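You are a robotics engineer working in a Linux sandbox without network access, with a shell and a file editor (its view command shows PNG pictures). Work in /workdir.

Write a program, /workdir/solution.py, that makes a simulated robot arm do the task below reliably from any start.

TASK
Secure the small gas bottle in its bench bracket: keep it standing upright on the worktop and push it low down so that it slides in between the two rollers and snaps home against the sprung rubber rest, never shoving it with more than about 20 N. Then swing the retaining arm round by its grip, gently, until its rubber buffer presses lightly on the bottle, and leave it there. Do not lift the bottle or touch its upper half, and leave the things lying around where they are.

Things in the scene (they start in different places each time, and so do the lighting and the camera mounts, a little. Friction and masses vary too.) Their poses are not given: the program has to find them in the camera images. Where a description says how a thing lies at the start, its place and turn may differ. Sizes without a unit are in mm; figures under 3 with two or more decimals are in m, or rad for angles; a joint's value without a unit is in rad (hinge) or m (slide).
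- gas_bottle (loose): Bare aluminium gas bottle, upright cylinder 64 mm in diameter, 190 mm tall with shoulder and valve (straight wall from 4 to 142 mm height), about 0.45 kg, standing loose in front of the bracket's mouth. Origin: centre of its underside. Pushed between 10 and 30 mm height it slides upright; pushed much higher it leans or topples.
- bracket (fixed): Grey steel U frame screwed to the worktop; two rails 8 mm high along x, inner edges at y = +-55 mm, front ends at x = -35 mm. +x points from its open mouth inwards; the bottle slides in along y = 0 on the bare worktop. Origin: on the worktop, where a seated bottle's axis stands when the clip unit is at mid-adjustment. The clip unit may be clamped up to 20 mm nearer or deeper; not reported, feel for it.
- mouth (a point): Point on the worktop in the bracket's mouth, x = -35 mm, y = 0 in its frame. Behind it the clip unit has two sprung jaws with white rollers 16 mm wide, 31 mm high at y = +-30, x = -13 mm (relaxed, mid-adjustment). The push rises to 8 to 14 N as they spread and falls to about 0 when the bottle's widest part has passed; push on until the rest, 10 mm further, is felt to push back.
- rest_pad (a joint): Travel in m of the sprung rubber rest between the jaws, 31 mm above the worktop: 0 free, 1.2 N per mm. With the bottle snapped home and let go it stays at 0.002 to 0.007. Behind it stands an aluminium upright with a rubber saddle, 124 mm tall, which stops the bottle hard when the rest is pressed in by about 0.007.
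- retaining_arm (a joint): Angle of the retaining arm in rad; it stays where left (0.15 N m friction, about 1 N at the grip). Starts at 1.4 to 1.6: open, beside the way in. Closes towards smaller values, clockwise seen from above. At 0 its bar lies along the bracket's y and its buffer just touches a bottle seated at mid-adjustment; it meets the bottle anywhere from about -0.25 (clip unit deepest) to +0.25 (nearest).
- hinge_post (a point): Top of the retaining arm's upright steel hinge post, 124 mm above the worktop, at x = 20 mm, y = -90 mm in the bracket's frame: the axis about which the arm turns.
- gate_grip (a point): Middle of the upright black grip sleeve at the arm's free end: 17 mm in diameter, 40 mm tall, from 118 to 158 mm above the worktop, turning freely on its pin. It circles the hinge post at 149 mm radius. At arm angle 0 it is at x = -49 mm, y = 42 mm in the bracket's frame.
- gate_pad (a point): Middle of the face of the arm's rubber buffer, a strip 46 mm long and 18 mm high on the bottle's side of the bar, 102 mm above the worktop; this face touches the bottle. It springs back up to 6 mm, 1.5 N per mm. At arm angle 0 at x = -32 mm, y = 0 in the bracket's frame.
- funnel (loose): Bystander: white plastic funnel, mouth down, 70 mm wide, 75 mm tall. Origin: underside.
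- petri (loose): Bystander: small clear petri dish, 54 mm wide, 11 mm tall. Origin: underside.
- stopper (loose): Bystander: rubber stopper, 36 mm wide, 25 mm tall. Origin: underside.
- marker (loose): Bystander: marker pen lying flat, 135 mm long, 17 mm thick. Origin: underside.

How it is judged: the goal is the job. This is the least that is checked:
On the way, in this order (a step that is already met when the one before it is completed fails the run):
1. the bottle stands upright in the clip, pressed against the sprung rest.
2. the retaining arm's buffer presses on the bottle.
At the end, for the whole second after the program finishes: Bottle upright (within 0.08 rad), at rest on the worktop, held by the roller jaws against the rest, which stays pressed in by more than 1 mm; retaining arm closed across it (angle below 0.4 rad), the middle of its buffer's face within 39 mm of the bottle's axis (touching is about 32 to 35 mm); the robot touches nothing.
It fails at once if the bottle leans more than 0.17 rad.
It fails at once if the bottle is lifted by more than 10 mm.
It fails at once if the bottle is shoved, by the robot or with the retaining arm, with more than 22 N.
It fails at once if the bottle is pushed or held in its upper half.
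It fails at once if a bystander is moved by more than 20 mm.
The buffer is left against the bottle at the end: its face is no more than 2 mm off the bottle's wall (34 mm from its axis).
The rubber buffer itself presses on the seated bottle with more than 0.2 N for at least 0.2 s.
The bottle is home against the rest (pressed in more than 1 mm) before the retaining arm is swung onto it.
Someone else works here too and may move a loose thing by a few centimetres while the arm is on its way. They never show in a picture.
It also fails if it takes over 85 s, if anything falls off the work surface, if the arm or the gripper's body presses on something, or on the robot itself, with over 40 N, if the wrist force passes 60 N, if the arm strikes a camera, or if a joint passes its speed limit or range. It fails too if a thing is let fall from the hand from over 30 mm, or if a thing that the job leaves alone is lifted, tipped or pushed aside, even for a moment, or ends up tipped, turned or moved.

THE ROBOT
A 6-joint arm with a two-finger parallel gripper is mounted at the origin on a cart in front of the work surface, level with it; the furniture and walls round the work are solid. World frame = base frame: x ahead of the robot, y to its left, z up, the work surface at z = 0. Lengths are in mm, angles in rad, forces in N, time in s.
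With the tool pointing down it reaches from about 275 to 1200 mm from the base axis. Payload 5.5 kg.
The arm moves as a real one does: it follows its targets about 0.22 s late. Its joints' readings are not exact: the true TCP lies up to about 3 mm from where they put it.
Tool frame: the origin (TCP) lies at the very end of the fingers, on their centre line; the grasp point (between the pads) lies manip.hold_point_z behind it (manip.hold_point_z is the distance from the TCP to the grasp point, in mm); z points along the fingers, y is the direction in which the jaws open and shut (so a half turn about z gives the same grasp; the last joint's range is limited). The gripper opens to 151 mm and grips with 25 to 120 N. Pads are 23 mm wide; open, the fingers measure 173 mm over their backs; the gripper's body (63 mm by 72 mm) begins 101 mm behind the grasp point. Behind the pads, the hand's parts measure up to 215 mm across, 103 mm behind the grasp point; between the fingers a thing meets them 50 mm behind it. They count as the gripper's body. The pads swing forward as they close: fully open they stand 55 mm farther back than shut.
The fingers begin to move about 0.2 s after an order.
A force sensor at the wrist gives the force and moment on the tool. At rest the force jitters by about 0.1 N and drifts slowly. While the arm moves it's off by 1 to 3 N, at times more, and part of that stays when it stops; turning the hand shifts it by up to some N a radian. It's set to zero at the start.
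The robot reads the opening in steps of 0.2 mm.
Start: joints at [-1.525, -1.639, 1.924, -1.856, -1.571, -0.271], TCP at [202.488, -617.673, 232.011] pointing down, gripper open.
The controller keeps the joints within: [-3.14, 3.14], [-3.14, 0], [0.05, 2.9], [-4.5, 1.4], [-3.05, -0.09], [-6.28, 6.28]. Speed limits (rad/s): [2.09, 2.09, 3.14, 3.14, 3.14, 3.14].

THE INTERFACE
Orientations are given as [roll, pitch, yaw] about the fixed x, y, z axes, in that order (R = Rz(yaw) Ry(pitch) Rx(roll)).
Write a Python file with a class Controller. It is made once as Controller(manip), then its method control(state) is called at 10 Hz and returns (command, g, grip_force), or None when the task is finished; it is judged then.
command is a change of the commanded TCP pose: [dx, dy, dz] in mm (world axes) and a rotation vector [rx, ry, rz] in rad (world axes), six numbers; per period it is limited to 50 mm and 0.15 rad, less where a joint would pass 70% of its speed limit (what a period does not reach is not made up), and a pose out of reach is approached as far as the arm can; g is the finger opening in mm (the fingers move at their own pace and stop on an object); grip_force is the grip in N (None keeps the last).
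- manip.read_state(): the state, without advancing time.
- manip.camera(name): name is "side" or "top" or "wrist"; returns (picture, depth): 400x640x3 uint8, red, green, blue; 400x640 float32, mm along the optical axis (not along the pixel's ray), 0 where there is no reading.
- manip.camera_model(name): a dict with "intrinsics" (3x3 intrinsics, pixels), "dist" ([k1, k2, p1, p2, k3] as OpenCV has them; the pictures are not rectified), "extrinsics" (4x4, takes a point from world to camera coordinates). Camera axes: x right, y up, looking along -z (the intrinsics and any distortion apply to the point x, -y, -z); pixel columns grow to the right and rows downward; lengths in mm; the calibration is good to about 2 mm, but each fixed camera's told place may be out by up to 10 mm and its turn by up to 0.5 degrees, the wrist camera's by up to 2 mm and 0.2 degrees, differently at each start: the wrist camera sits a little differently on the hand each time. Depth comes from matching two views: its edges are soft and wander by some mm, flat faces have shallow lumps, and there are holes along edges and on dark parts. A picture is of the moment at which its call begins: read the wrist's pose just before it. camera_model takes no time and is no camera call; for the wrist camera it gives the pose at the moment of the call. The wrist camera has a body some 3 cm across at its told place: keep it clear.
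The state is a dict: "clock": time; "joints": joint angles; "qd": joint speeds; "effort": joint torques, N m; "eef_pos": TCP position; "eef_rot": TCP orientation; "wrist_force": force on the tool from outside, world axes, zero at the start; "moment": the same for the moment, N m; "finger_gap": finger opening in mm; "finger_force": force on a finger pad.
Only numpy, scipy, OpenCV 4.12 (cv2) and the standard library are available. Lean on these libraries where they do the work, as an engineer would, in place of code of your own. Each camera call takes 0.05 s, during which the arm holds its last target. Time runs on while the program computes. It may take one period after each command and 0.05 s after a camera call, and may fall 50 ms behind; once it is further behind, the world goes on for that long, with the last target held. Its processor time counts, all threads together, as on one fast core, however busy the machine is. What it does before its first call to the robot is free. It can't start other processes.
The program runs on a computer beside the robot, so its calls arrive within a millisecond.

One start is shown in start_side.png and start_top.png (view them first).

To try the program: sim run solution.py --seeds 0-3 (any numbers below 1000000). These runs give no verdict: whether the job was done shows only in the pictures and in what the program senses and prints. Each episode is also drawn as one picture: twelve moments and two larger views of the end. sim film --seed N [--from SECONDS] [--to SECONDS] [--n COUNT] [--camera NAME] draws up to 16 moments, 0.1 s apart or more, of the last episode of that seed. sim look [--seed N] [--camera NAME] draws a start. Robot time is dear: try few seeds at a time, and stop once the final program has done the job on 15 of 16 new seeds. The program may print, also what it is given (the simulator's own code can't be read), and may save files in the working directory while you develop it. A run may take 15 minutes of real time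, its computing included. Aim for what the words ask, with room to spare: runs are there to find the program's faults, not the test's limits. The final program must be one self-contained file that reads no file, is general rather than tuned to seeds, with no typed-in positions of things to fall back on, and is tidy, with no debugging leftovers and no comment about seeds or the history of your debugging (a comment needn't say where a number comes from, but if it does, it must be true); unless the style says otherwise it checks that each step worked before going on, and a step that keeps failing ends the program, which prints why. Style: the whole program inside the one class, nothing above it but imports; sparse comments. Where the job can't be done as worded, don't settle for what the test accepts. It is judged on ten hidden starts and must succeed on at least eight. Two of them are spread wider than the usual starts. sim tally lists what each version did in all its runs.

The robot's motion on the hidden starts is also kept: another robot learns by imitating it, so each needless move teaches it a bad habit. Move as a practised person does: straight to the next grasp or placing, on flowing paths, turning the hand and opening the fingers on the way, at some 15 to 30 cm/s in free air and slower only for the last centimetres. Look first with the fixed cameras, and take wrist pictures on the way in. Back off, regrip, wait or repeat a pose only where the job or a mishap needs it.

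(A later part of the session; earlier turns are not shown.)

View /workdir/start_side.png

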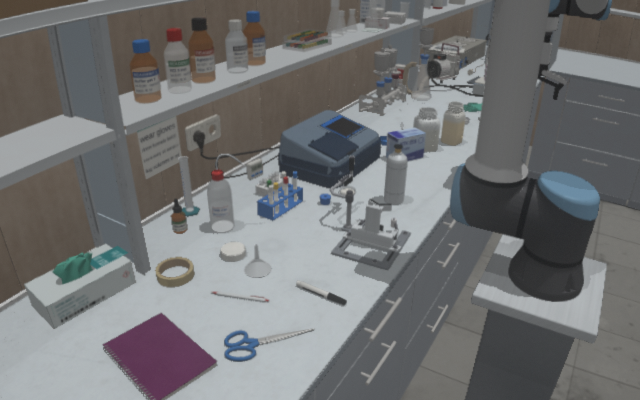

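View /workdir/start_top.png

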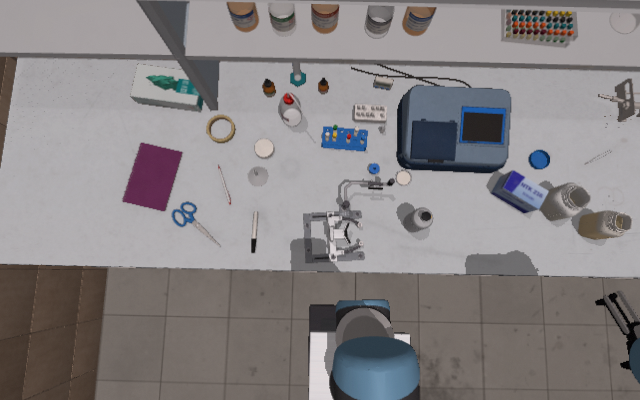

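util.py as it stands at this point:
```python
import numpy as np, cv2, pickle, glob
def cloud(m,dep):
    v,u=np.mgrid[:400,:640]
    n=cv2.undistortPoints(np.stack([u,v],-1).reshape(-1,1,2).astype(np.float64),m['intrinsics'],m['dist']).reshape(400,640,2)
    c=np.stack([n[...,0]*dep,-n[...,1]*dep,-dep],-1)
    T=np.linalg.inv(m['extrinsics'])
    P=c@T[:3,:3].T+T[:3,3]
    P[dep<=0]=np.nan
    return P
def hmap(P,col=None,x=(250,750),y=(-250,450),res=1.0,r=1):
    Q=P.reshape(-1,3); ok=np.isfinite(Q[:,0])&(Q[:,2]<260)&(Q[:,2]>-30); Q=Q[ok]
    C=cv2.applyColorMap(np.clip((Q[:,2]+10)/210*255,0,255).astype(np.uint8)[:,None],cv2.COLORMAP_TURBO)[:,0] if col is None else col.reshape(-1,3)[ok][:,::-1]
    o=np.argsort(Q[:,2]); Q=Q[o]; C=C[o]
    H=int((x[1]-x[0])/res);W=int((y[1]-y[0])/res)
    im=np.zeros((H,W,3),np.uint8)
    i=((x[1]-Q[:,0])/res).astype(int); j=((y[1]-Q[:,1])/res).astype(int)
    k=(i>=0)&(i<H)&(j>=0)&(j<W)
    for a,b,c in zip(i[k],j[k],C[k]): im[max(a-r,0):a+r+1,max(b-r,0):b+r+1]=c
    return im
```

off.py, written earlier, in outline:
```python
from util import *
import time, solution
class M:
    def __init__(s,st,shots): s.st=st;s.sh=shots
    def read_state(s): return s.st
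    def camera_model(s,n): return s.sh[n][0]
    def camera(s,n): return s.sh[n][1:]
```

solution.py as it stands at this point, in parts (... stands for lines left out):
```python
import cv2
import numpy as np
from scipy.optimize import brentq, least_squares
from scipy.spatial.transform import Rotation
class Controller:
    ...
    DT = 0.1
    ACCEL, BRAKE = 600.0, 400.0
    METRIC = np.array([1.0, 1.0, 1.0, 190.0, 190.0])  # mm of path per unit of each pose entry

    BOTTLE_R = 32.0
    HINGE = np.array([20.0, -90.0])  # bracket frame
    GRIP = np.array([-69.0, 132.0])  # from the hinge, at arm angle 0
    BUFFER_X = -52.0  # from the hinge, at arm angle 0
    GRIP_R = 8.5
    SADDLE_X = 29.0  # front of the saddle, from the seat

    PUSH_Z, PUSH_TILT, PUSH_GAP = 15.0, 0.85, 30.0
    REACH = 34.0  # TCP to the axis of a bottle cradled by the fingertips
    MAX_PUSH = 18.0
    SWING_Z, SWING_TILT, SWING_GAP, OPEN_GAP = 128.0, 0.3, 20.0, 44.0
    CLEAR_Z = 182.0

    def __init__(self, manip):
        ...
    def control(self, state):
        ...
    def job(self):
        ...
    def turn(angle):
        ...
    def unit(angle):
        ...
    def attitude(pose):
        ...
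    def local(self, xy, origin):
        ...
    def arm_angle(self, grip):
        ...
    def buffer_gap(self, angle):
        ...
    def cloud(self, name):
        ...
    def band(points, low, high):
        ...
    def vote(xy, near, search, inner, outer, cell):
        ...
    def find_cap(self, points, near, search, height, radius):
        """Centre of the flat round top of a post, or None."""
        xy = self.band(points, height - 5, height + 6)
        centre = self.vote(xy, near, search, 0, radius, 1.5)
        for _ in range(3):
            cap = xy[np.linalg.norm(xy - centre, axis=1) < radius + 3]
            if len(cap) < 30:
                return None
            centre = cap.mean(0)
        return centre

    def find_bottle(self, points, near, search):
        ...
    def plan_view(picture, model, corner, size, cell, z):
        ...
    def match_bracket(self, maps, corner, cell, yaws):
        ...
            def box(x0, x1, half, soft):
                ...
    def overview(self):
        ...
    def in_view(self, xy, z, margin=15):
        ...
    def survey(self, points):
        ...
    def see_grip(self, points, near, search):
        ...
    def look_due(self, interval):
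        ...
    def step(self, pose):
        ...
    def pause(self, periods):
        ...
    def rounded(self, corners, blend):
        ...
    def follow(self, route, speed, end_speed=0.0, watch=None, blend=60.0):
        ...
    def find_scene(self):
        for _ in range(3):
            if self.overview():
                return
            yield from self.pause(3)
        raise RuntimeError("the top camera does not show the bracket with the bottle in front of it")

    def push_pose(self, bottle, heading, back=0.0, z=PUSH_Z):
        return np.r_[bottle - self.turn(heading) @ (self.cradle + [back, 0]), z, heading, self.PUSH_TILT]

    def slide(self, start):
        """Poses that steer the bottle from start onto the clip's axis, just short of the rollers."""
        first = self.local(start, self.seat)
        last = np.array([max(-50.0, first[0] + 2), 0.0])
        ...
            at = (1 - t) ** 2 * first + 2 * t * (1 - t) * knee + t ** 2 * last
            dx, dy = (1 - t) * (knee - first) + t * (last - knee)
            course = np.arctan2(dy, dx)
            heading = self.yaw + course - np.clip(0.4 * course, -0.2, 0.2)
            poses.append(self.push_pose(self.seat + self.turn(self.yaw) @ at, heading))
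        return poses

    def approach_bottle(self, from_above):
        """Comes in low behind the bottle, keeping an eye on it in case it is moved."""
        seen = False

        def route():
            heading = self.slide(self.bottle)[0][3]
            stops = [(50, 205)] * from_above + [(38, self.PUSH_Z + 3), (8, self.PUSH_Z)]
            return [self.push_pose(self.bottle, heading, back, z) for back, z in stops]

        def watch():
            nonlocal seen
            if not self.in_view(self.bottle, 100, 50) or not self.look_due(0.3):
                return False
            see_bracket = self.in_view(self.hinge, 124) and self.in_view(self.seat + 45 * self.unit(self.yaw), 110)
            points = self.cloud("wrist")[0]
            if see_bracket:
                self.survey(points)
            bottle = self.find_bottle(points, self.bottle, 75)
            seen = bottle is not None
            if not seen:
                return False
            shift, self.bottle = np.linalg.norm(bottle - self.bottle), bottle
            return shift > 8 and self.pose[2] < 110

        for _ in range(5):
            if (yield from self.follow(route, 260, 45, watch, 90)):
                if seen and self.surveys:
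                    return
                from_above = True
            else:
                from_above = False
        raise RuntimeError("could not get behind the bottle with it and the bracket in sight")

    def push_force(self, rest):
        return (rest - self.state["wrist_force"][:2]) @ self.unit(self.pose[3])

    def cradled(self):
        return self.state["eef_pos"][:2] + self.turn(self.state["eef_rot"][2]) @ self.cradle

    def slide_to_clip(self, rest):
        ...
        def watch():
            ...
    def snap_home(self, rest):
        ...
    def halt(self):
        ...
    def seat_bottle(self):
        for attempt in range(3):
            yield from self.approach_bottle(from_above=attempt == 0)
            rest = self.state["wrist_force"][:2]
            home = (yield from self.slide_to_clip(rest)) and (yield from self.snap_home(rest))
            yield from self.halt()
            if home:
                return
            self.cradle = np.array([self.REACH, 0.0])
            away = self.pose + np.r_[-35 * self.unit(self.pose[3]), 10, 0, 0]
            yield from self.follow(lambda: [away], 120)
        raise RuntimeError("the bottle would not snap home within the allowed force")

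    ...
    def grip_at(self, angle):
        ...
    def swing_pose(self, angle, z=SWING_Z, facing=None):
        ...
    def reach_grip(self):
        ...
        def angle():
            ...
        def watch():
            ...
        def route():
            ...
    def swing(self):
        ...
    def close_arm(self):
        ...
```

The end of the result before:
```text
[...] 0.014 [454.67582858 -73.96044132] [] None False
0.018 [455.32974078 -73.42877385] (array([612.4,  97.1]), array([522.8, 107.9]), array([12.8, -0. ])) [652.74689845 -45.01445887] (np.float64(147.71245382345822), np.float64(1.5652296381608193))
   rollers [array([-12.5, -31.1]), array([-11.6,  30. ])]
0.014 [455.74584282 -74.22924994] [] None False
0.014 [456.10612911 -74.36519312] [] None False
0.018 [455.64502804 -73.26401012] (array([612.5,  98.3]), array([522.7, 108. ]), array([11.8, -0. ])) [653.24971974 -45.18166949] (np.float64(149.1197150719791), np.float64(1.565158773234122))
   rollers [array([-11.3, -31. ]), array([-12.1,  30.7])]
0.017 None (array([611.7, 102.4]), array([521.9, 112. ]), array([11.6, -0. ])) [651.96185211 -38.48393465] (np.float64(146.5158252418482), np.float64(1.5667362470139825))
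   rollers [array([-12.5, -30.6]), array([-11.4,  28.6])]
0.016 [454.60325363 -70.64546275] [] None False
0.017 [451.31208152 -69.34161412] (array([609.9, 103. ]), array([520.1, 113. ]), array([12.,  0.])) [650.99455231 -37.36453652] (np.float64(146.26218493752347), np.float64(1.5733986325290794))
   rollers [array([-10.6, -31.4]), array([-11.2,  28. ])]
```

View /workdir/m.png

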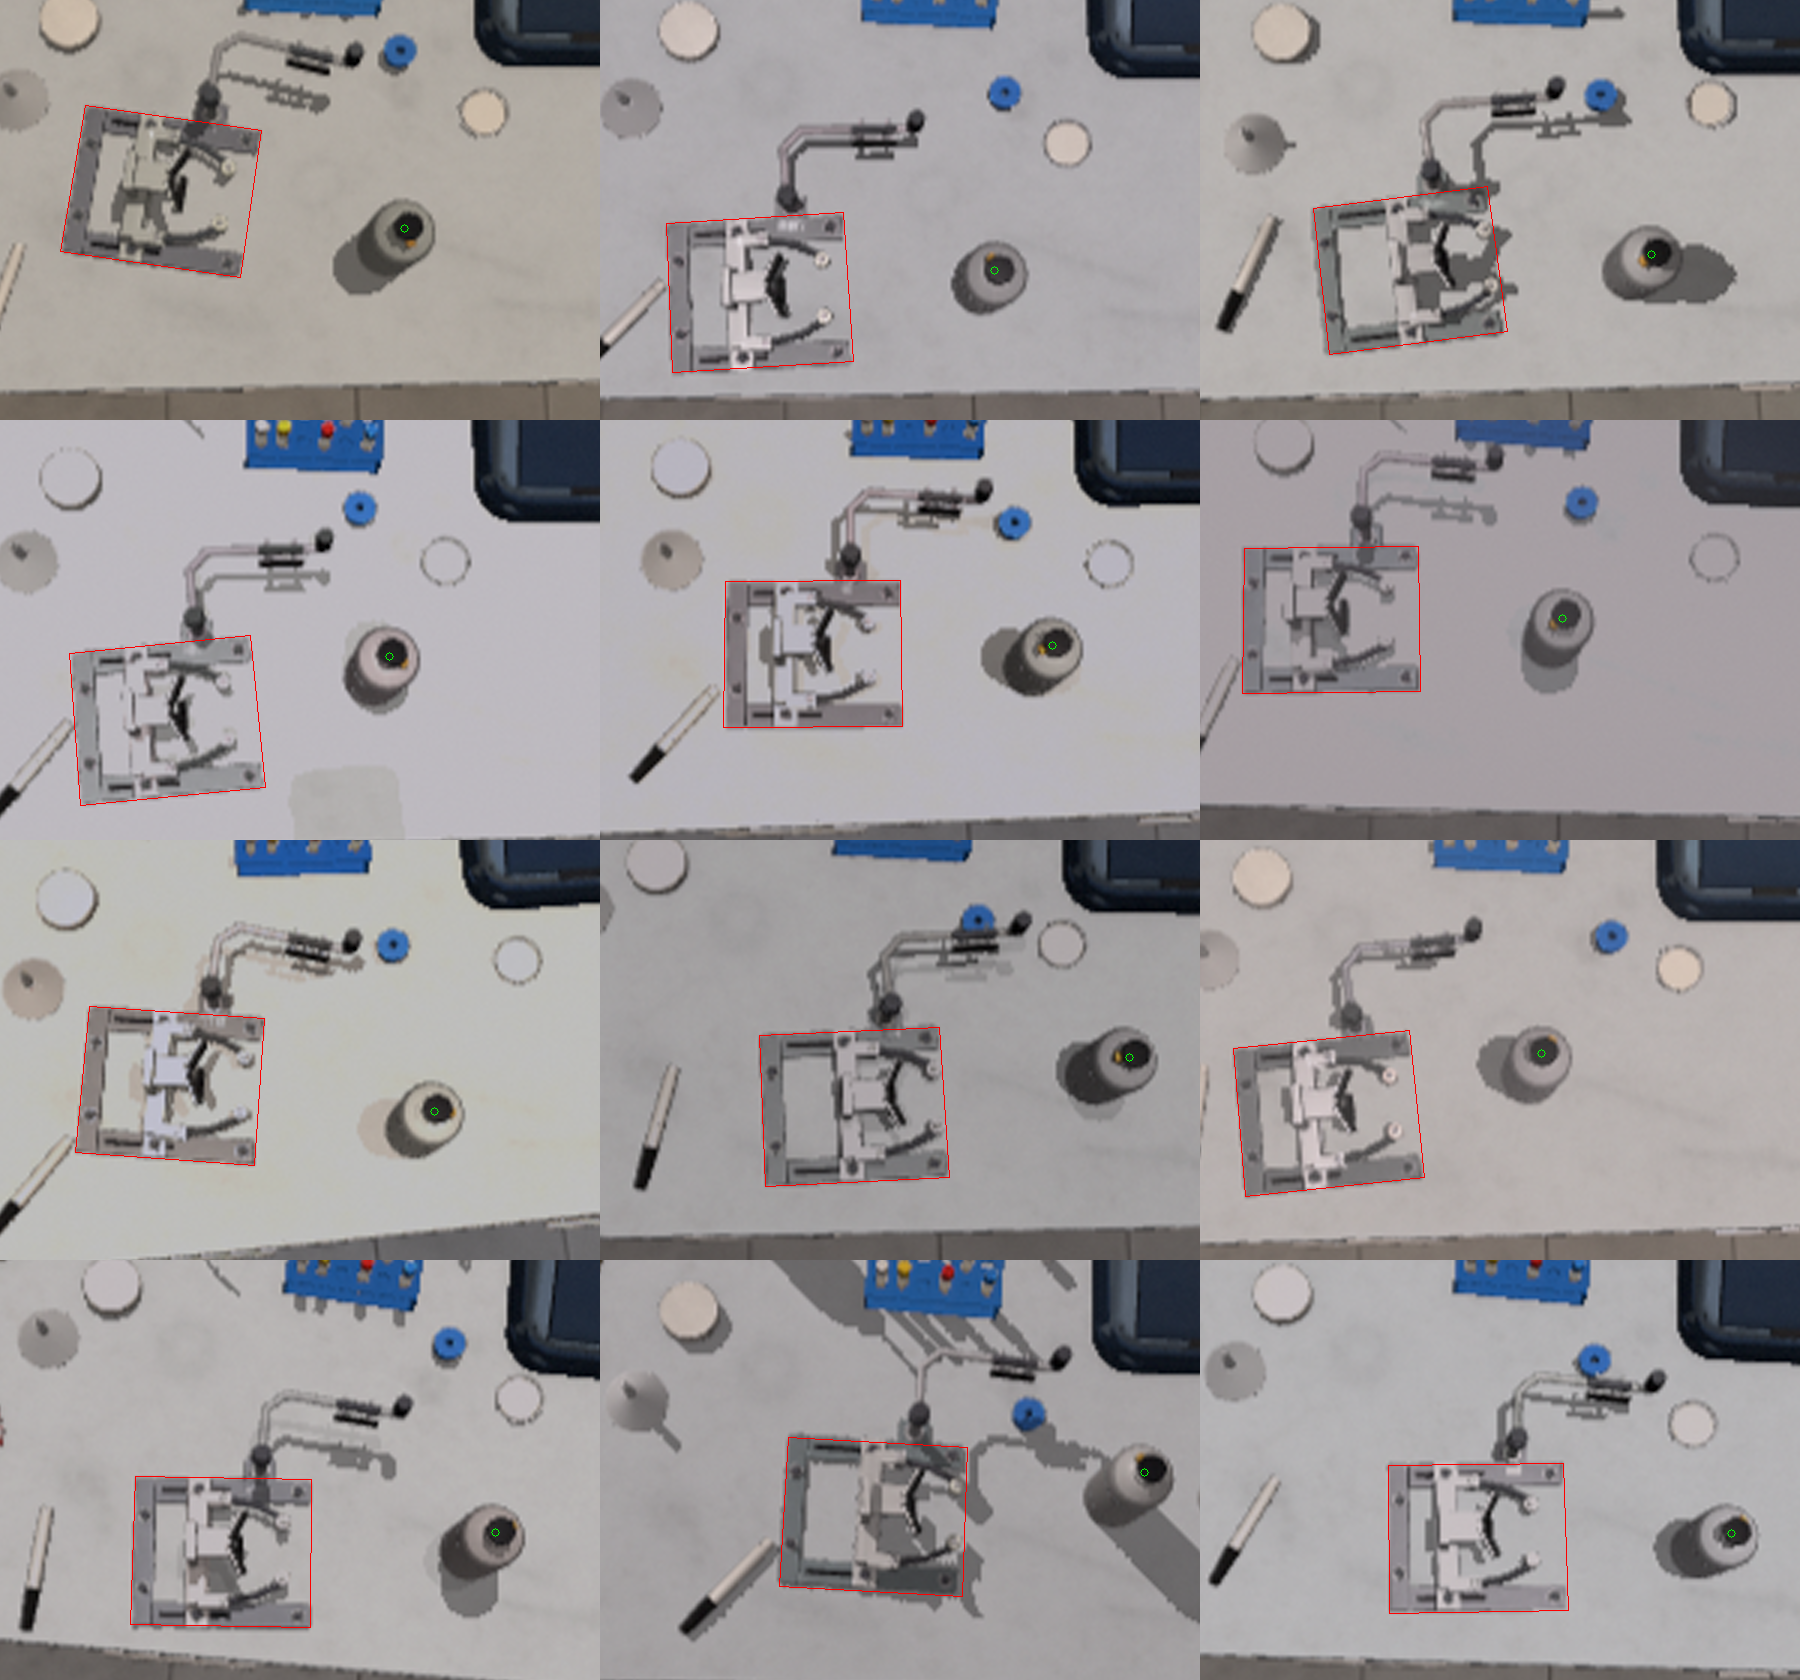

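```bash
cd /workdir; sed -i 's/SADDLE_X = 29.0/SADDLE_X = 30.0/' solution.py
cat > tail.py <<'E'

_Base = Controller
import pickle, time, os
class Controller(_Base):
    def __init__(s, m):
        super().__init__(m); s.log=[]; s.shots=[]; s.ev=[]
    def cloud(s,n):
        m=s.manip
        class W:
            read_state=m.read_state; camera_model=m.camera_model
            def camera(_,n):
                st=m.read_state(); mo=m.camera_model(n); r=m.camera(n); s.shots.append((n,st,mo)+tuple(r)); return r
        s.manip=W()
        try: return super().cloud(n)
        finally: s.manip=m
    def note(s,n,*a): s.ev.append((round(s.state['clock'],2),n)+tuple(None if x is None else np.round(x,2).tolist() for x in a))
    def find_bottle(s,*a):
        r=super().find_bottle(*a); s.note('bottle',r,None if r is None else (r-s.shots[-1][1]['eef_pos'][:2])@s.turn(s.shots[-1][1]['eef_rot'][2]),s.state['eef_pos'][2]); return r
    def survey(s,*a):
        n=len(s.surveys); super().survey(*a); s.note('survey',s.surveys[-1] if len(s.surveys)>n else None)
    def find_cap(s,*a):
        r=super().find_cap(*a); s.note('cap%d'%a[3],r); return r
    def control(s,st):
        r=super().control(st)
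        g=s.script; names=[]
        while g is not None and hasattr(g,'gi_code'): names.append(g.gi_code.co_name); g=g.gi_yieldfrom
        s.log.append(dict(st,ph='/'.join(names[2:]),pose=s.pose,seat=s.seat,yaw=s.yaw,hinge=s.hinge,bottle=s.bottle,cradle=s.cradle,grip=s.grip))
        if r is None:
            pickle.dump((s.shots,s.log,s.ev),open('/workdir/data/r_%d.pkl'%(time.time()*1000),'wb'))
        return r
E
cat > show.py <<'E'
from util import *
import sys
S,L,E=pickle.load(open(sorted(glob.glob('data/r_*'))[int(sys.argv[1])],'rb'))
for e in E:print(*e)
u=lambda a:np.array([np.cos(a),np.sin(a)])
for l in L:
    if len(sys.argv)>2 and not any(k in l['ph'] for k in sys.argv[2:]):continue
    h=l['eef_rot'][2];p=l['eef_pos'];F=l['wrist_force'];y=l['yaw']
    b=p[:2]+l['cradle'][0]*u(h)+l['cradle'][1]*u(h+np.pi/2)-l['seat']
    d=p[:2]-l['hinge'];a=np.arctan2(d@u(y+np.pi/2),d@u(y))%(2*np.pi)-np.arctan2(132,-69)
    print('%5.2f %-26s p %6.1f %6.1f %5.1f h %5.2f | b %6.1f %5.1f arc %6.1f| F %5.1f %5.1f %5.1f g %.1f %.1f'%(l['clock'],l['ph'],*p,h,b@u(y),b@u(y+np.pi/2),a*149,-F[:2]@u(h),-F[:2]@u(h+np.pi/2),F[2],l['finger_gap'],l['finger_force']))
E
cat solution.py tail.py > dev.py; sim run dev.py --seeds 0; python3 show.py -1
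```

```text
seed 0: stopped at 0.00 s: the program stopped with an error, or used up its computing time (0.0 s)
  peaks (forces smoothed over 0.04 s; joint_speed as a share of its limit): {'wrist_N': 0.0, 'joint_speed': 0.0}
  printed:
    Traceback (most recent call last):
      File "/workdir/dev.py", line 506, in control
        r=super().control(st)
      File "/workdir/dev.py", line 46, in control
        return next(self.script, None)
      File "/workdir/dev.py", line 53, in job
        yield from self.find_scene()
      File "/workdir/dev.py", line 284, in find_scene
        if self.overview():
           ~~~~~~~~~~~~~^^
      File "/workdir/dev.py", line 178, in overview
        points, picture, model, level = self.cloud("top")
                                        ~~~~~~~~~~^^^^^^^
      File "/workdir/dev.py", line 496, in cloud
        try: return super().cloud(n)
                    ~~~~~~~~~~~~~^^^
      File "/workdir/dev.py", line 87, in cloud
        state = self.manip.read_state()
    TypeError: make.<locals>.<lambda>() takes 0 positional arguments but 1 was given
1 run
Traceback (most recent call last):
  File "/workdir/show.py", line 3, in <module>
    S,L,E=pickle.load(open(sorted(glob.glob('data/r_*'))[int(sys.argv[1])],'rb'))
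                           ~~~~~~~~~~~~~~~~~~~~~~~~~~~~~^^^^^^^^^^^^^^^^^^
IndexError: list index out of range
```

```bash
cd /workdir; sed -i 's/read_state=m.read_state; camera_model=m.camera_model/read_state=staticmethod(m.read_state); camera_model=staticmethod(m.camera_model)/' tail.py; cat solution.py tail.py > dev.py; sim run dev.py --seeds 0; python3 show.py -1
```

```text
seed 0: ran (11.78 s, 0.08 s of it while the program computed)
  peaks (forces smoothed over 0.04 s; joint_speed as a share of its limit): {'wrist_N': 3.05, 'joint_speed': 0.47}
  printed:
    Stopped: could not get behind the bottle with it and the bracket in sight
seed 0 drawn, picture: /workdir/pics/film_16_0.png
1 run
1.73 bottle [454.97, -74.56] [169.29, 226.67] 213.91
2.08 bottle [454.98, -75.47] [172.53, 105.56] 210.57
2.43 bottle [454.44, -74.41] [125.75, 26.6] 198.6
2.78 bottle [454.85, -74.34] [86.93, 3.27] 141.15
3.13 bottle [455.1, -74.91] [74.24, 0.44] 66.99
3.48 bottle [455.48, -75.11] [54.73, -0.46] 21.58
3.83 bottle [455.35, -75.16] [45.97, -0.41] 30.62
4.18 bottle [455.01, -74.59] [60.08, 1.0] 92.01
4.53 bottle [455.25, -74.38] [76.98, 1.01] 135.75
4.88 bottle [454.97, -74.88] [74.84, 0.9] 76.53
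5.23 bottle [455.52, -75.06] [58.64, -0.15] 24.57
5.58 bottle [455.39, -75.11] [46.82, -0.38] 32.67
5.93 bottle [455.13, -74.64] [61.26, 0.95] 97.12
6.28 bottle [455.09, -74.43] [77.18, 1.18] 133.63
6.63 bottle [455.26, -74.9] [74.35, 0.63] 71.58
6.98 bottle [455.56, -75.15] [56.68, -0.23] 22.89
7.33 bottle [455.32, -75.08] [46.39, -0.15] 31.66
7.68 bottle [455.0, -74.67] [60.58, 1.12] 94.7
8.03 bottle [454.95, -74.33] [77.11, 1.31] 134.67
8.38 bottle [455.13, -74.91] [74.63, 0.63] 73.95
8.73 bottle [455.51, -75.12] [57.64, -0.29] 23.69
9.08 bottle [455.41, -75.12] [46.6, -0.37] 32.15
9.43 bottle [455.1, -74.75] [60.86, 0.97] 95.87
9.78 bottle [455.03, -74.5] [77.11, 1.24] 134.19
10.13 bottle [455.13, -74.88] [74.59, 0.77] 72.84
 0.00 approach_bottle/follow     p  202.5 -617.7 232.0 h -1.25 | b -795.3 153.0 arc  114.7| F   0.0   0.0   0.0 g 150.7 0.0
 0.23 approach_bottle/follow     p  202.6 -617.5 232.0 h -1.25 | b -795.1 152.9 arc  114.7| F  -0.5   0.5  -0.1 g 150.7 0.0
 0.33 approach_bottle/follow     p  203.6 -615.4 231.9 h -1.24 | b -792.7 152.1 arc  114.7| F  -0.7   0.8   0.2 g 150.7 0.0
 0.43 approach_bottle/follow     p  206.2 -609.4 231.5 h -1.21 | b -785.8 149.7 arc  114.6| F  -1.4   1.0   0.4 g 140.7 0.0
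 0.53 approach_bottle/follow     p  211.1 -598.8 231.1 h -1.16 | b -773.4 145.5 arc  114.4| F  -0.5   0.7  -1.3 g 126.9 0.0
 0.63 approach_bottle/follow     p  218.2 -583.2 230.5 h -1.08 | b -755.0 139.6 arc  114.0| F   0.3   0.5  -0.6 g 109.6 0.0
 0.73 approach_bottle/follow     p  227.0 -563.4 229.7 h -0.98 | b -731.7 132.4 arc  113.6| F  -0.3   1.5  -0.1 g 89.7 0.0
 0.83 approach_bottle/follow     p  236.8 -541.4 228.6 h -0.87 | b -705.4 124.7 arc  113.1| F   0.4   1.5  -0.1 g 72.6 0.0
 0.93 approach_bottle/follow     p  247.0 -518.3 227.3 h -0.76 | b -677.5 117.1 arc  112.5| F   0.1   0.5  -1.4 g 56.4 0.0
 1.03 approach_bottle/follow     p  257.3 -494.7 225.8 h -0.64 | b -648.8 109.7 arc  111.8| F   0.6  -0.7   0.7 g 40.5 0.0
 1.13 approach_bottle/follow     p  267.8 -471.0 224.1 h -0.52 | b -619.8 102.6 arc  111.1| F   0.4  -0.8  -0.3 g 30.1 0.0
 1.23 approach_bottle/follow     p  278.3 -447.2 222.4 h -0.40 | b -590.5  96.0 arc  110.4| F   0.8  -0.4  -0.3 g 30.0 0.0
 1.33 approach_bottle/follow     p  288.9 -423.5 220.6 h -0.28 | b -561.1  89.7 arc  109.6| F   2.0   0.0  -0.5 g 30.0 0.0
 1.43 approach_bottle/follow     p  299.6 -399.9 218.8 h -0.16 | b -531.8  83.8 arc  108.7| F   0.3   0.8  -0.6 g 30.0 0.0
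 1.53 approach_bottle/follow     p  310.5 -376.4 217.1 h -0.04 | b -502.6  78.2 arc  107.9| F   1.7  -0.7  -0.7 g 30.0 0.0
 1.63 approach_bottle/follow     p  321.4 -353.0 215.4 h  0.07 | b -473.5  73.0 arc  107.0| F   0.8  -0.1   0.8 g 30.0 0.0
 1.73 approach_bottle/follow     p  332.4 -329.5 213.9 h  0.19 | b -444.6  68.2 arc  106.0| F   0.2  -0.6  -0.2 g 30.0 0.0
 1.88 approach_bottle/follow     p  347.4 -297.6 212.3 h  0.36 | b -405.4  62.3 arc  104.5| F   1.0  -0.2  -0.6 g 30.0 0.0
 1.98 approach_bottle/follow     p  357.5 -278.9 211.6 h  0.46 | b -382.1  58.2 arc  103.8| F   1.8  -0.0  -0.1 g 30.0 0.0
 2.08 approach_bottle/follow     p  369.0 -258.5 210.6 h  0.58 | b -356.8  53.7 arc  103.2| F   1.7  -0.3  -0.3 g 30.0 0.0
 2.23 approach_bottle/follow     p  385.2 -228.8 208.9 h  0.76 | b -320.6  48.1 arc  102.0| F   1.1  -0.6   0.3 g 30.0 0.0
 2.33 approach_bottle/follow     p  394.8 -210.9 206.2 h  0.86 | b -299.3  45.3 arc  101.1| F   0.3  -0.8   0.8 g 30.0 0.0
 2.43 approach_bottle/follow     p  404.4 -192.8 198.6 h  0.96 | b -278.1  42.6 arc  100.0| F   0.5   0.4  -0.2 g 30.0 0.0
 2.58 approach_bottle/follow     p  415.3 -170.9 178.7 h  1.08 | b -253.1  40.0 arc   98.4| F   0.6   0.2   0.2 g 30.0 0.0
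 2.68 approach_bottle/follow     p  419.7 -161.7 162.1 h  1.13 | b -242.8  39.0 arc   97.5| F   0.6   0.2  -0.3 g 30.0 0.0
 2.78 approach_bottle/follow     p  422.6 -155.1 141.2 h  1.15 | b -235.6  38.4 arc   96.8| F   0.1   1.2  -1.2 g 30.0 0.0
 2.93 approach_bottle/follow     p  424.8 -149.0 108.6 h  1.17 | b -228.9  38.1 arc   95.9| F   0.3  -0.2  -0.2 g 30.0 0.0
 3.03 approach_bottle/follow     p  425.9 -146.5  88.3 h  1.18 | b -226.3  37.6 arc   95.6| F   1.4   0.4   1.0 g 30.0 0.0
 3.13 approach_bottle/follow     p  427.2 -143.7  67.0 h  1.18 | b -223.3  37.1 arc   95.3| F   1.2  -0.3  -0.7 g 30.0 0.0
 3.28 approach_bottle/follow     p  429.2 -137.9  40.2 h  1.18 | b -217.2  36.2 arc   94.4| F   1.5   0.1  -1.4 g 30.0 0.0
 3.38 approach_bottle/follow     p  431.4 -132.7  28.7 h  1.18 | b -211.6  35.2 arc   93.6| F   1.6  -0.3  -1.7 g 30.0 0.0
 3.48 approach_bottle/follow     p  434.3 -125.6  21.6 h  1.18 | b -204.1  33.7 arc   92.5| F   0.2  -0.4  -1.3 g 30.0 0.0
 3.63 approach_bottle/follow     p  437.4 -117.7  17.4 h  1.18 | b -195.8  32.3 arc   91.3| F   0.6  -0.5  -2.2 g 30.0 0.0
 3.73 approach_bottle/follow     p  437.9 -116.3  20.8 h  1.18 | b -194.2  32.1 arc   91.0| F   0.5  -0.3  -1.8 g 30.0 0.0
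 3.83 approach_bottle/follow     p  437.6 -117.6  30.6 h  1.18 | b -195.6  32.1 arc   91.3| F   0.5   0.2  -1.4 g 30.0 0.0
 3.98 approach_bottle/follow     p  436.3 -122.3  53.2 h  1.18 | b -200.5  32.5 arc   92.3| F   0.9  -0.8  -0.6 g 30.0 0.0
 4.08 approach_bottle/follow     p  434.9 -125.9  70.7 h  1.18 | b -204.3  33.1 arc   92.9| F   1.4   0.3  -1.1 g 30.0 0.0
 4.18 approach_bottle/follow     p  433.3 -130.6  92.0 h  1.18 | b -209.2  33.8 arc   93.7| F   1.8   0.5  -0.8 g 30.0 0.0
 4.33 approach_bottle/follow     p  430.7 -138.1 123.9 h  1.19 | b -217.0  34.9 arc   95.0| F   1.0  -0.4   0.7 g 30.0 0.0
 4.43 approach_bottle/follow     p  428.7 -142.7 137.1 h  1.19 | b -222.0  36.0 arc   95.6| F   1.3  -0.6   2.6 g 30.0 0.0
 4.53 approach_bottle/follow     p  427.3 -146.1 135.8 h  1.19 | b -225.6  36.7 arc   96.0| F   0.8  -0.2   1.6 g 30.0 0.0
 4.68 approach_bottle/follow     p  426.5 -146.8 115.2 h  1.18 | b -226.4  37.3 arc   95.9| F   2.4  -0.2   0.8 g 30.0 0.0
 4.78 approach_bottle/follow     p  426.8 -146.2  97.5 h  1.18 | b -225.8  37.1 arc   95.9| F   1.8  -0.4   0.0 g 30.0 0.0
 4.88 approach_bottle/follow     p  427.6 -144.5  76.5 h  1.18 | b -224.0  36.7 arc   95.7| F   1.7   0.4   0.1 g 30.0 0.0
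 5.03 approach_bottle/follow     p  429.1 -140.0  48.1 h  1.18 | b -219.3  36.1 arc   94.9| F   1.3   0.1  -1.4 g 30.0 0.0
 5.13 approach_bottle/follow     p  430.6 -136.0  34.1 h  1.18 | b -215.0  35.3 arc   94.3| F   2.2  -1.0  -2.3 g 30.0 0.0
 5.23 approach_bottle/follow     p  433.2 -129.3  24.6 h  1.18 | b -207.9  34.1 arc   93.3| F   1.5   0.2  -1.4 g 30.0 0.0
 5.38 approach_bottle/follow     p  436.8 -119.5  18.4 h  1.18 | b -197.7  32.5 arc   91.6| F  -0.0  -0.4  -1.8 g 30.0 0.0
 5.48 approach_bottle/follow     p  437.6 -117.1  21.8 h  1.18 | b -195.2  32.2 arc   91.2| F   0.7  -0.3  -1.9 g 30.0 0.0
 5.58 approach_bottle/follow     p  437.3 -118.3  32.7 h  1.18 | b -196.4  32.2 arc   91.4| F   0.6  -0.7  -1.4 g 30.0 0.0
 5.73 approach_bottle/follow     p  436.0 -123.4  57.2 h  1.18 | b -201.6  32.6 arc   92.5| F   1.0   0.6  -0.1 g 30.0 0.0
 5.83 approach_bottle/follow     p  434.6 -127.0  75.5 h  1.18 | b -205.4  33.3 arc   93.1| F   1.2   0.3  -1.4 g 30.0 0.0
 5.93 approach_bottle/follow     p  432.9 -131.7  97.1 h  1.18 | b -210.4  33.9 arc   93.9| F   0.1   0.6   0.1 g 30.0 0.0
 6.08 approach_bottle/follow     p  430.3 -139.3 128.8 h  1.19 | b -218.3  35.0 arc   95.2| F   0.4  -0.3   1.3 g 30.0 0.0
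 6.18 approach_bottle/follow     p  428.4 -143.6 138.5 h  1.19 | b -222.9  36.1 arc   95.7| F   1.4  -0.4   3.0 g 30.0 0.0
 6.28 approach_bottle/follow     p  427.2 -146.4 133.6 h  1.19 | b -225.9  36.7 arc   96.1| F   1.7  -1.0   1.9 g 30.0 0.0
 6.43 approach_bottle/follow     p  426.7 -146.7 110.7 h  1.18 | b -226.3  37.1 arc   95.9| F   1.3  -0.8  -0.2 g 30.0 0.0
 6.53 approach_bottle/follow     p  427.0 -146.0  92.4 h  1.18 | b -225.5  36.9 arc   95.9| F   2.3  -0.9   0.3 g 30.0 0.0
 6.63 approach_bottle/follow     p  427.8 -144.0  71.6 h  1.18 | b -223.4  36.5 arc   95.6| F   1.4  -0.4  -0.6 g 30.0 0.0
 6.78 approach_bottle/follow     p  429.4 -139.1  44.0 h  1.18 | b -218.3  36.0 arc   94.7| F   1.8  -0.4  -1.3 g 30.0 0.0
 6.88 approach_bottle/follow     p  431.2 -134.5  31.2 h  1.18 | b -213.4  35.0 arc   94.1| F   1.4   0.2  -0.4 g 30.0 0.0
 6.98 approach_bottle/follow     p  433.9 -127.5  22.9 h  1.18 | b -206.1  33.8 arc   93.0| F   0.8  -0.2  -0.9 g 30.0 0.0
 7.13 approach_bottle/follow     p  437.4 -118.7  17.8 h  1.18 | b -196.7  32.2 arc   91.6| F   0.2  -0.6  -1.3 g 30.0 0.0
 7.23 approach_bottle/follow     p  438.0 -116.7  21.3 h  1.18 | b -194.7  31.9 arc   91.2| F  -0.2  -0.5  -2.1 g 30.0 0.0
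 7.33 approach_bottle/follow     p  437.7 -118.0  31.7 h  1.18 | b -196.0  32.0 arc   91.5| F   0.6   0.1  -1.8 g 30.0 0.0
 7.48 approach_bottle/follow     p  436.3 -122.9  55.3 h  1.19 | b -201.1  32.4 arc   92.5| F   0.4  -0.4  -1.1 g 30.0 0.0
 7.58 approach_bottle/follow     p  434.9 -126.5  73.2 h  1.18 | b -204.9  33.0 arc   93.1| F   0.4   0.4  -1.7 g 30.0 0.0
 7.68 approach_bottle/follow     p  433.2 -131.2  94.7 h  1.19 | b -209.8  33.8 arc   93.9| F   1.2  -1.2  -0.7 g 30.0 0.0
 7.83 approach_bottle/follow     p  430.6 -138.7 126.5 h  1.19 | b -217.7  34.9 arc   95.1| F   0.4  -0.1   1.2 g 30.0 0.0
 7.93 approach_bottle/follow     p  428.5 -143.2 137.8 h  1.19 | b -222.4  36.0 arc   95.7| F   0.6  -0.7   3.0 g 30.0 0.0
 8.03 approach_bottle/follow     p  427.2 -146.3 134.7 h  1.19 | b -225.8  36.7 arc   96.0| F   1.6  -0.2   1.6 g 30.0 0.0
 8.18 approach_bottle/follow     p  426.5 -146.8 112.9 h  1.18 | b -226.4  37.3 arc   95.9| F   0.7  -0.7   0.4 g 30.0 0.0
 8.28 approach_bottle/follow     p  426.8 -146.1  94.9 h  1.18 | b -225.7  37.1 arc   95.8| F   0.9   0.2  -0.2 g 30.0 0.0
 8.38 approach_bottle/follow     p  427.5 -144.2  73.9 h  1.18 | b -223.7  36.7 arc   95.6| F   1.7  -0.5   0.2 g 30.0 0.0
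 8.53 approach_bottle/follow     p  429.0 -139.5  46.0 h  1.18 | b -218.8  36.2 arc   94.7| F   0.7  -0.6  -1.5 g 30.0 0.0
 8.63 approach_bottle/follow     p  430.7 -135.2  32.6 h  1.18 | b -214.2  35.4 arc   94.1| F   2.4   0.3  -2.0 g 30.0 0.0
 8.73 approach_bottle/follow     p  433.4 -128.4  23.7 h  1.18 | b -207.0  34.1 arc   93.1| F   0.6   0.3  -0.8 g 30.0 0.0
 8.88 approach_bottle/follow     p  437.0 -119.1  18.1 h  1.18 | b -197.2  32.4 arc   91.6| F   0.2  -0.4  -2.0 g 30.0 0.0
 8.98 approach_bottle/follow     p  437.7 -116.9  21.5 h  1.18 | b -194.9  32.1 arc   91.1| F   0.7  -0.4  -1.4 g 30.0 0.0
 9.08 approach_bottle/follow     p  437.5 -118.1  32.1 h  1.18 | b -196.1  32.2 arc   91.4| F   1.2  -0.8  -1.3 g 30.0 0.0
 9.23 approach_bottle/follow     p  436.1 -123.1  56.3 h  1.18 | b -201.3  32.5 arc   92.5| F   0.7  -0.4  -1.4 g 30.0 0.0
 9.33 approach_bottle/follow     p  434.7 -126.8  74.3 h  1.18 | b -205.1  33.2 arc   93.1| F   0.7   0.3  -1.7 g 30.0 0.0
 9.43 approach_bottle/follow     p  433.1 -131.5  95.9 h  1.18 | b -210.1  33.9 arc   93.9| F   0.2  -0.4  -0.1 g 30.0 0.0
 9.58 approach_bottle/follow     p  430.5 -139.0 127.6 h  1.19 | b -218.0  35.0 arc   95.2| F   0.8   0.3   1.3 g 30.0 0.0
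 9.68 approach_bottle/follow     p  428.5 -143.4 138.2 h  1.19 | b -222.7  36.0 arc   95.7| F   1.4   0.1   2.8 g 30.0 0.0
 9.78 approach_bottle/follow     p  427.3 -146.4 134.2 h  1.19 | b -225.9  36.6 arc   96.1| F   1.3  -0.3   1.9 g 30.0 0.0
 9.93 approach_bottle/follow     p  426.6 -146.8 111.8 h  1.18 | b -226.4  37.1 arc   96.0| F   0.8  -1.1  -0.3 g 30.0 0.0
10.03 approach_bottle/follow     p  427.0 -146.1  93.7 h  1.18 | b -225.7  36.9 arc   95.9| F  -0.1  -0.4  -0.7 g 30.0 0.0
10.13 approach_bottle/follow     p  427.7 -144.2  72.8 h  1.18 | b -223.7  36.6 arc   95.6| F   0.7  -0.0  -1.8 g 30.0 0.0
10.28 approach_bottle/follow     p  429.2 -139.4  45.1 h  1.18 | b -218.7  36.0 arc   94.8| F   1.8  -0.6  -1.2 g 30.0 0.0
10.38 approach_bottle/follow     p  431.0 -134.9  31.9 h  1.18 | b -213.9  35.2 arc   94.1| F   1.6  -0.3  -1.7 g 30.0 0.0
10.48                            p  433.7 -128.0  23.3 h  1.18 | b -206.6  33.9 arc   93.1| F   0.9   0.1  -1.0 g 30.0 0.0
```

```bash
cd /workdir; python3 -c "
from util import *
import off,solution
d=pickle.load(open(sorted(glob.glob('data/g_*'))[2],'rb'))
c=solution.Controller(off.M(d['state'],d));P=c.cloud('top')[0]
print('     ',*['%4d'%y for y in range(0,-700,-25)])
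for x in range(775,350,-25):
  print(x,' ',*['%4d'%(np.percentile(P[k,2],95) if (k:=(abs(P[:,0]-x)<12.5)&(abs(P[:,1]-y)<12.5)).sum()>3 else -1) for y in range(0,-700,-25)])
# flange distance from UR10e kinematics
q=d['state']['joints'];dd=[180.7,0,0,174.15,119.85,116.55];a=[0,-612.7,-571.55,0,0,0];al=[np.pi/2,0,0,np.pi/2,-np.pi/2,0];T=np.diag([-1,-1,1,1.])
for i in range(6):
  ct,st,ca,sa=np.cos(q[i]),np.sin(q[i]),np.cos(al[i]),np.sin(al[i]);T=T@np.array([[ct,-st*ca,st*sa,a[i]*ct],[st,ct*ca,-ct*sa,a[i]*st],[0,sa,ca,dd[i]],[0,0,0,1]]);print(T[:3,3].round())
"; sim film --seed 0 --from 2 --to 4 --n 4 --camera side
```

```text
         0  -25  -50  -75 -100 -125 -150 -175 -200 -225 -250 -275 -300 -325 -350 -375 -400 -425 -450 -475 -500 -525 -550 -575 -600 -625 -650 -675
775     77   55    6    7    6  108  122  134  139  136  135  136  134  135  133  133  133  132  128  110   29   10    6    6    6   14   10    9
750     83   47    5    6    9  109  122  127  128  131  132  129  127  129  127  130  128  126  124  101   21    8    8   15   12   18   20    8
725      2    3    2    4    8  107  117  122  123  121  126  125  119  115  115  116  117  116  117   94   42    8    9   21   16   13   17    8
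700      3    9    6    0    3   88  106  109  116  112  114  116  111  109  109  109  110  107  106   87   31   21    5   11   19   13    6    4
675      4   24   23    2    4    5   76   80   80   89   84   88   93   87   84   90   93   91   80   60   63   -1   48   22   10    8    5    3
650      1   23   17    4    6    5    4    7    9    8   10   11   10    7    8    7    8    7    9  103  102   98   85   54   34   18   17   28
625      1    4    2    6    8    9    5    6    9    9   10    8    7    5    4    6    4    9  101  107  107  104  107  102   73  129  134  125
600      2    2    3    6   10   10    5    4    7    9    8    7    7    6    8    6   10   10   98  105  110  107  108  108  134  150  144  149
575      3    5    7    5   10    9    9    7    8   11    8    7    9    6    5    6    9    6    6   92  106  106  106  104  134  155  143  151
550      4    6    5    5    7    6    6    5    6    8    9    7    7    7    6    5    9    5    8   10    9  100  105   74   87  151  149  144
525      6    6    2    3    5    4    3    4   10    8    7    7    6   10    8    9   11    8    7    7   10    8    7    7    8  120  129   91
500    110   83   12    6    6    6    4    5    8   10    8    7    6    8    8    8   11   10    8   13   10    7    3    5    8    9   13   11
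475    187  158   40    7    8    4    5    8    8    7    8    8    6    6    8    5   10   11    7   12   10    5    7    8    9    8    9   13
450    193  157    8    7    8    6    4    6    5    8    6    5    7    9    8    6    6    8    8   13   10    8    5    8   10   10    9   10
425    157   31    8    4    7    8    9    7    8    8    7   10    9    6    8    5   11   15   12   11   10    9    8    9    9   11   11   10
400      4    5    3    3    8    6    7    8    9    6    5   10    6    7   10   10   12   14   10    9    8    9   10    9    6    6   11    8
375      8    4    4    7    7    3    5    6    4    7    6    6    7   10   10    9    7    8    9    8   10   11    8    6    7   10    9   10
[  0.   0. 181.]
[ -2.  42. 792.]
[  23. -506.  631.]
[ 197. -498.  631.]
[ 203. -618.  631.]
[ 203. -618.  514.]
picture: /workdir/pics/part_0_0.png
```

```bash
cd /workdir; python3 - <<'E'
s=open('solution.py').read()
a=s.index('    def approach_bottle');b=s.index('    def push_force')
s=s[:a]+'''    def bracket_in_view(self):
        return self.in_view(self.hinge, 124) and self.in_view(self.seat + 45 * self.unit(self.yaw), 110)

    def approach_bottle(self):
        """Comes in low behind the bottle, keeping an eye on it in case it is moved."""
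        seen = False

        def route():
            heading = self.slide(self.bottle)[0][3]
            return [self.push_pose(self.bottle, heading, back, z) for back, z in stops]

        def watch():
            nonlocal seen
            survey = len(self.surveys) < 2 and self.bracket_in_view()
            if not (self.look_due(0.3) and self.in_view(self.bottle, 100, 50) or survey):
                return False
            points = self.cloud("wrist")[0]
            if survey:
                self.survey(points)
            bottle = self.find_bottle(points, self.bottle, 75)
            seen = bottle is not None
            if not seen:
                return False
            shift, self.bottle = np.linalg.norm(bottle - self.bottle), bottle
            return shift > 8 and self.pose[2] < 90

        descent = [(36, self.PUSH_Z + 2), (8, self.PUSH_Z)]
        stops = descent if self.surveys else [(135, 232), (48, 205)] + descent
        for _ in range(5):
            arrived = yield from self.follow(route, 260, 45, watch, 70)
            if arrived and seen and self.surveys:
                return
            if not self.surveys:
                stops = [(45, 280)]
                yield from self.follow(route, 200)
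                yield from self.pause(3)
                self.survey(self.cloud("wrist")[0])
            stops = descent
        raise RuntimeError("could not get behind the bottle with it and the bracket in sight")

'''+s[b:]
s=s.replace('''        for attempt in range(3):
            yield from self.approach_bottle(from_above=attempt == 0)''','''        for _ in range(3):
            yield from self.approach_bottle()''').replace('15.0, 0.85, 30.0','15.0, 0.9, 30.0')
open('solution.py','w').write(s)
E
cat > kin.py <<'E'
import numpy as np, solution
from scipy.spatial.transform import Rotation as R
TC=np.array([[0,.938,.347,94.3],[1,0,0,11],[0,.347,-.938,-222.9],[0,0,0,1]])
K=np.array([[372,0,316.6],[0,372,204.9],[0,0,1]])
rng=np.random.default_rng(0)
class C(solution.Controller):
    def camera_model(s,n):
        T=np.eye(4);T[:3,:3]=s.attitude(s.act).as_matrix();T[:3,3]=s.act[:3]
        return dict(intrinsics=K,extrinsics=np.linalg.inv(T@TC))
    def adv(s,dt):
        for _ in range(int(dt*100+.5)):
            s.mid+= (s.pose-s.mid)*.01/.1; s.act+=(s.mid-s.act)*.01/.12
        s.t+=dt
    def cloud(s,n): s.adv(.05); return [None]
    def survey(s,p): pass
    def find_bottle(s,*a): return s.bottle
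for k in range(24):
    c=C(None);c.manip=c;c.t=0
    c.yaw=rng.uniform(1.2,1.85);o=np.array([rng.uniform(440,560),rng.uniform(20,230)]);d=rng.uniform(-20,20);b=[rng.uniform(-250,-130),rng.uniform(-60,60)]
    c.hinge=o+c.turn(c.yaw)@c.HINGE;c.seat=o+d*c.unit(c.yaw);c.bottle=o+c.turn(c.yaw)@b
    c.pose=np.array([202.5,-617.7,232,-1.254,0]);c.mid=c.pose.copy();c.act=c.pose.copy();c.state={'clock':0}
    v=[];c.survey=lambda p:(v.append(int(c.act[2])),c.surveys.append(0));n=0;mr=0
    for cmd in c.approach_bottle():
        c.adv(.1);c.state={'clock':c.t};n+=c.bracket_in_view();mr=max(mr,np.linalg.norm(cmd[0][3:]))
        if c.t>8:break
    print(round(c.yaw,2),np.round(b),round(d),'head',round(c.pose[3]-c.yaw,2),'t',round(c.t,1),n,v,round(mr,3))
E
python3 kin.py
```

```text
1.61 [-152.   50.] -19 head -0.51 t 3.7 4 [220, 208] 0.137
1.59 [-152.  -60.] 17 head 0.42 t 4.2 6 [227, 221] 0.137
1.76 [-146.    5.] -13 head -0.05 t 4.0 6 [227, 222] 0.137
1.39 [-170.   18.] -15 head -0.14 t 3.8 4 [219, 207] 0.137
1.6 [-168.   18.] 19 head -0.11 t 4.0 4 [219, 205] 0.131
1.65 [-187.  -23.] 9 head 0.13 t 4.2 3 [214, 198] 0.137
1.52 [-181.  -21.] -6 head 0.14 t 4.2 5 [221, 210] 0.13
1.59 [-223.   15.] 16 head -0.07 t 7.6 15 [279, 279] 0.137
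1.25 [-145.  -53.] -10 head 0.53 t 4.2 7 [227, 222] 0.134
1.42 [-222.  -54.] 12 head 0.24 t 7.7 15 [279, 279] 0.137
1.46 [-214.   21.] 3 head -0.1 t 7.5 15 [279, 279] 0.137
1.33 [-175.   51.] -16 head -0.39 t 3.6 2 [211, 194] 0.137
1.49 [-176.   59.] -3 head -0.41 t 3.7 1 [193] 0.137
1.82 [-186.   34.] 0 head -0.21 t 4.0 3 [216, 202] 0.137
1.47 [-236.   27.] 17 head -0.11 t 7.4 14 [279, 279] 0.137
1.8 [-132.   55.] 15 head -0.48 t 3.9 5 [224, 215] 0.137
1.3 [-192.  -32.] 13 head 0.17 t 3.9 3 [214, 197] 0.133
1.72 [-197.   52.] 2 head -0.28 t 7.4 16 [279, 279] 0.137
1.23 [-164.  -58.] -19 head 0.52 t 4.1 7 [228, 223] 0.137
1.69 [-149.  -52.] -17 head 0.54 t 4.6 7 [228, 223] 0.128
1.42 [-219.  -31.] 2 head 0.15 t 7.8 16 [279, 279] 0.137
1.78 [-180.    6.] -8 head -0.05 t 4.1 4 [221, 209] 0.137
1.73 [-152.   15.] -3 head -0.13 t 4.0 5 [223, 213] 0.137
1.82 [-148.  -43.] 4 head 0.34 t 4.3 6 [227, 221] 0.137
```

```bash
cd /workdir; python3 - <<'E'
s=open('solution.py').read()
s=s.replace('15.0, 0.9, 30.0','15.0, 0.85, 30.0\n    LOOK_TILT = 1.05')
s=s.replace('''back=0.0, z=PUSH_Z):
        return np.r_[bottle - self.turn(heading) @ (self.cradle + [back, 0]), z, heading, self.PUSH_TILT]''','''back=0.0, z=PUSH_Z, tilt=PUSH_TILT):
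        return np.r_[bottle - self.turn(heading) @ (self.cradle + [back, 0]), z, heading, tilt]''')
s=s.replace("heading, back, z) for back, z in stops]","heading, *stop) for stop in stops]")
s=s.replace("[(135, 232), (48, 205)] + descent","[(52, 218, self.LOOK_TILT)] + descent").replace("[(45, 280)]","[(45, 280, self.LOOK_TILT)]")
s=s.replace('''        for _ in range(3):
            cap = xy[np.linalg.norm(xy - centre, axis=1) < radius + 3]
            if len(cap) < 30:
                return None
            centre = cap.mean(0)
        return centre''','''        near_post = points[np.linalg.norm(points[:, :2] - centre, axis=1) < radius]
        heights = near_post[abs(near_post[:, 2] - height) < 6, 2]
        if len(heights) < 25:
            return None
        top = np.percentile(heights, 70)
        xy = self.band(points, top - 2.5, top + 3)
        for _ in range(3):
            centre = xy[np.linalg.norm(xy - centre, axis=1) < radius + 4].mean(0)
        return centre''').replace("near_post = points[np.linalg.norm(points[:, :2] - centre, axis=1) < radius]\n        heights = near_post[abs(near_post[:, 2] - height) < 6, 2]","heights = points[np.linalg.norm(points[:, :2] - centre, axis=1) < radius, 2]").replace("        xy = self.band(points, height - 5, height + 6)\n        centre = self.vote(xy, near,","        points = points[abs(points[:, 2] - height) < 6]\n        centre = self.vote(points[:, :2], near,")
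open('solution.py','w').write(s)
E
python3 kin.py; python3 off.py | tail -16
```

```text
1.61 [-152.   50.] -19 head -0.51 t 3.5 5 [219, 213] 0.137
1.59 [-152.  -60.] 17 head 0.42 t 4.1 7 [219, 219] 0.132
1.76 [-146.    5.] -13 head -0.05 t 4.0 6 [219, 215] 0.131
1.39 [-170.   18.] -15 head -0.14 t 3.6 6 [219, 212] 0.137
1.6 [-168.   18.] 19 head -0.11 t 4.1 6 [219, 214] 0.118
1.65 [-187.  -23.] 9 head 0.13 t 3.9 6 [219, 217] 0.137
1.52 [-181.  -21.] -6 head 0.14 t 4.2 6 [218, 213] 0.12
1.59 [-223.   15.] 16 head -0.07 t 3.7 3 [210, 194] 0.137
1.25 [-145.  -53.] -10 head 0.53 t 4.1 8 [219, 218] 0.125
1.42 [-222.  -54.] 12 head 0.24 t 3.8 4 [218, 209] 0.137
1.46 [-214.   21.] 3 head -0.1 t 3.6 4 [217, 208] 0.137
1.33 [-175.   51.] -16 head -0.39 t 3.6 5 [217, 208] 0.119
1.49 [-176.   59.] -3 head -0.41 t 3.7 4 [216, 205] 0.121
1.82 [-186.   34.] 0 head -0.21 t 3.9 5 [217, 207] 0.131
1.47 [-236.   27.] 17 head -0.11 t 3.5 3 [211, 196] 0.136
1.8 [-132.   55.] 15 head -0.48 t 3.6 5 [217, 207] 0.137
1.3 [-192.  -32.] 13 head 0.17 t 4.0 5 [217, 208] 0.12
1.72 [-197.   52.] 2 head -0.28 t 3.7 4 [215, 204] 0.137
1.23 [-164.  -58.] -19 head 0.52 t 3.9 7 [219, 217] 0.135
1.69 [-149.  -52.] -17 head 0.54 t 4.4 9 [220, 219] 0.126
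1.42 [-219.  -31.] 2 head 0.15 t 3.9 5 [217, 207] 0.129
1.78 [-180.    6.] -8 head -0.05 t 3.9 6 [219, 214] 0.137
1.73 [-152.   15.] -3 head -0.13 t 3.8 6 [219, 216] 0.137
1.82 [-148.  -43.] 4 head 0.34 t 4.1 8 [220, 219] 0.136
0.032 None [] None False
0.016 [456.73847309 -74.41804199] [] None False
0.014 [455.00436834 -75.04842115] [] None False
0.014 [455.51585276 -75.41372202] [] None False
0.016 [454.67582858 -73.96044132] [] None False
0.024 [455.32974078 -73.42877385] (array([612.3,  96.8]), array([522.5, 106.9]), array([12.1, -0. ])) [653.41694654 -43.79382401] (np.float64(146.47879751462156), np.float64(1.5734332866508371))
   rollers [array([-11.8, -30.8]), array([-10.3,  29.7])]
0.018 [455.74584282 -74.22924994] [] None False
0.019 [456.10612911 -74.36519312] [] None False
0.019 [455.64502804 -73.26401012] (array([612.4,  98.3]), array([522.3, 107.1]), array([10.8,  0. ])) [654.10944359 -44.41018957] (np.float64(148.68326757746814), np.float64(1.5731456356945572))
   rollers [array([-10.2, -30.9]), array([-10.9,  30.1])]
0.016 None (array([611.8, 102.6]), array([521.7, 111. ]), array([10.4,  0. ])) [652.73763164 -39.34967097] (np.float64(147.7600377111494), np.float64(1.5693734672445705))
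   rollers [array([-11.4, -30.5]), array([-10.8,  28.4])]
0.017 [454.60325363 -70.64546275] [] None False
0.018 [451.31208152 -69.34161412] (array([610.1, 103. ]), array([520.1, 111.9]), array([10.9,  0. ])) [651.04865482 -38.15765863] (np.float64(146.9983127541869), np.float64(1.5711164101081538))
   rollers [array([ -9.8, -30.9]), array([-10.2,  27.9])]
```

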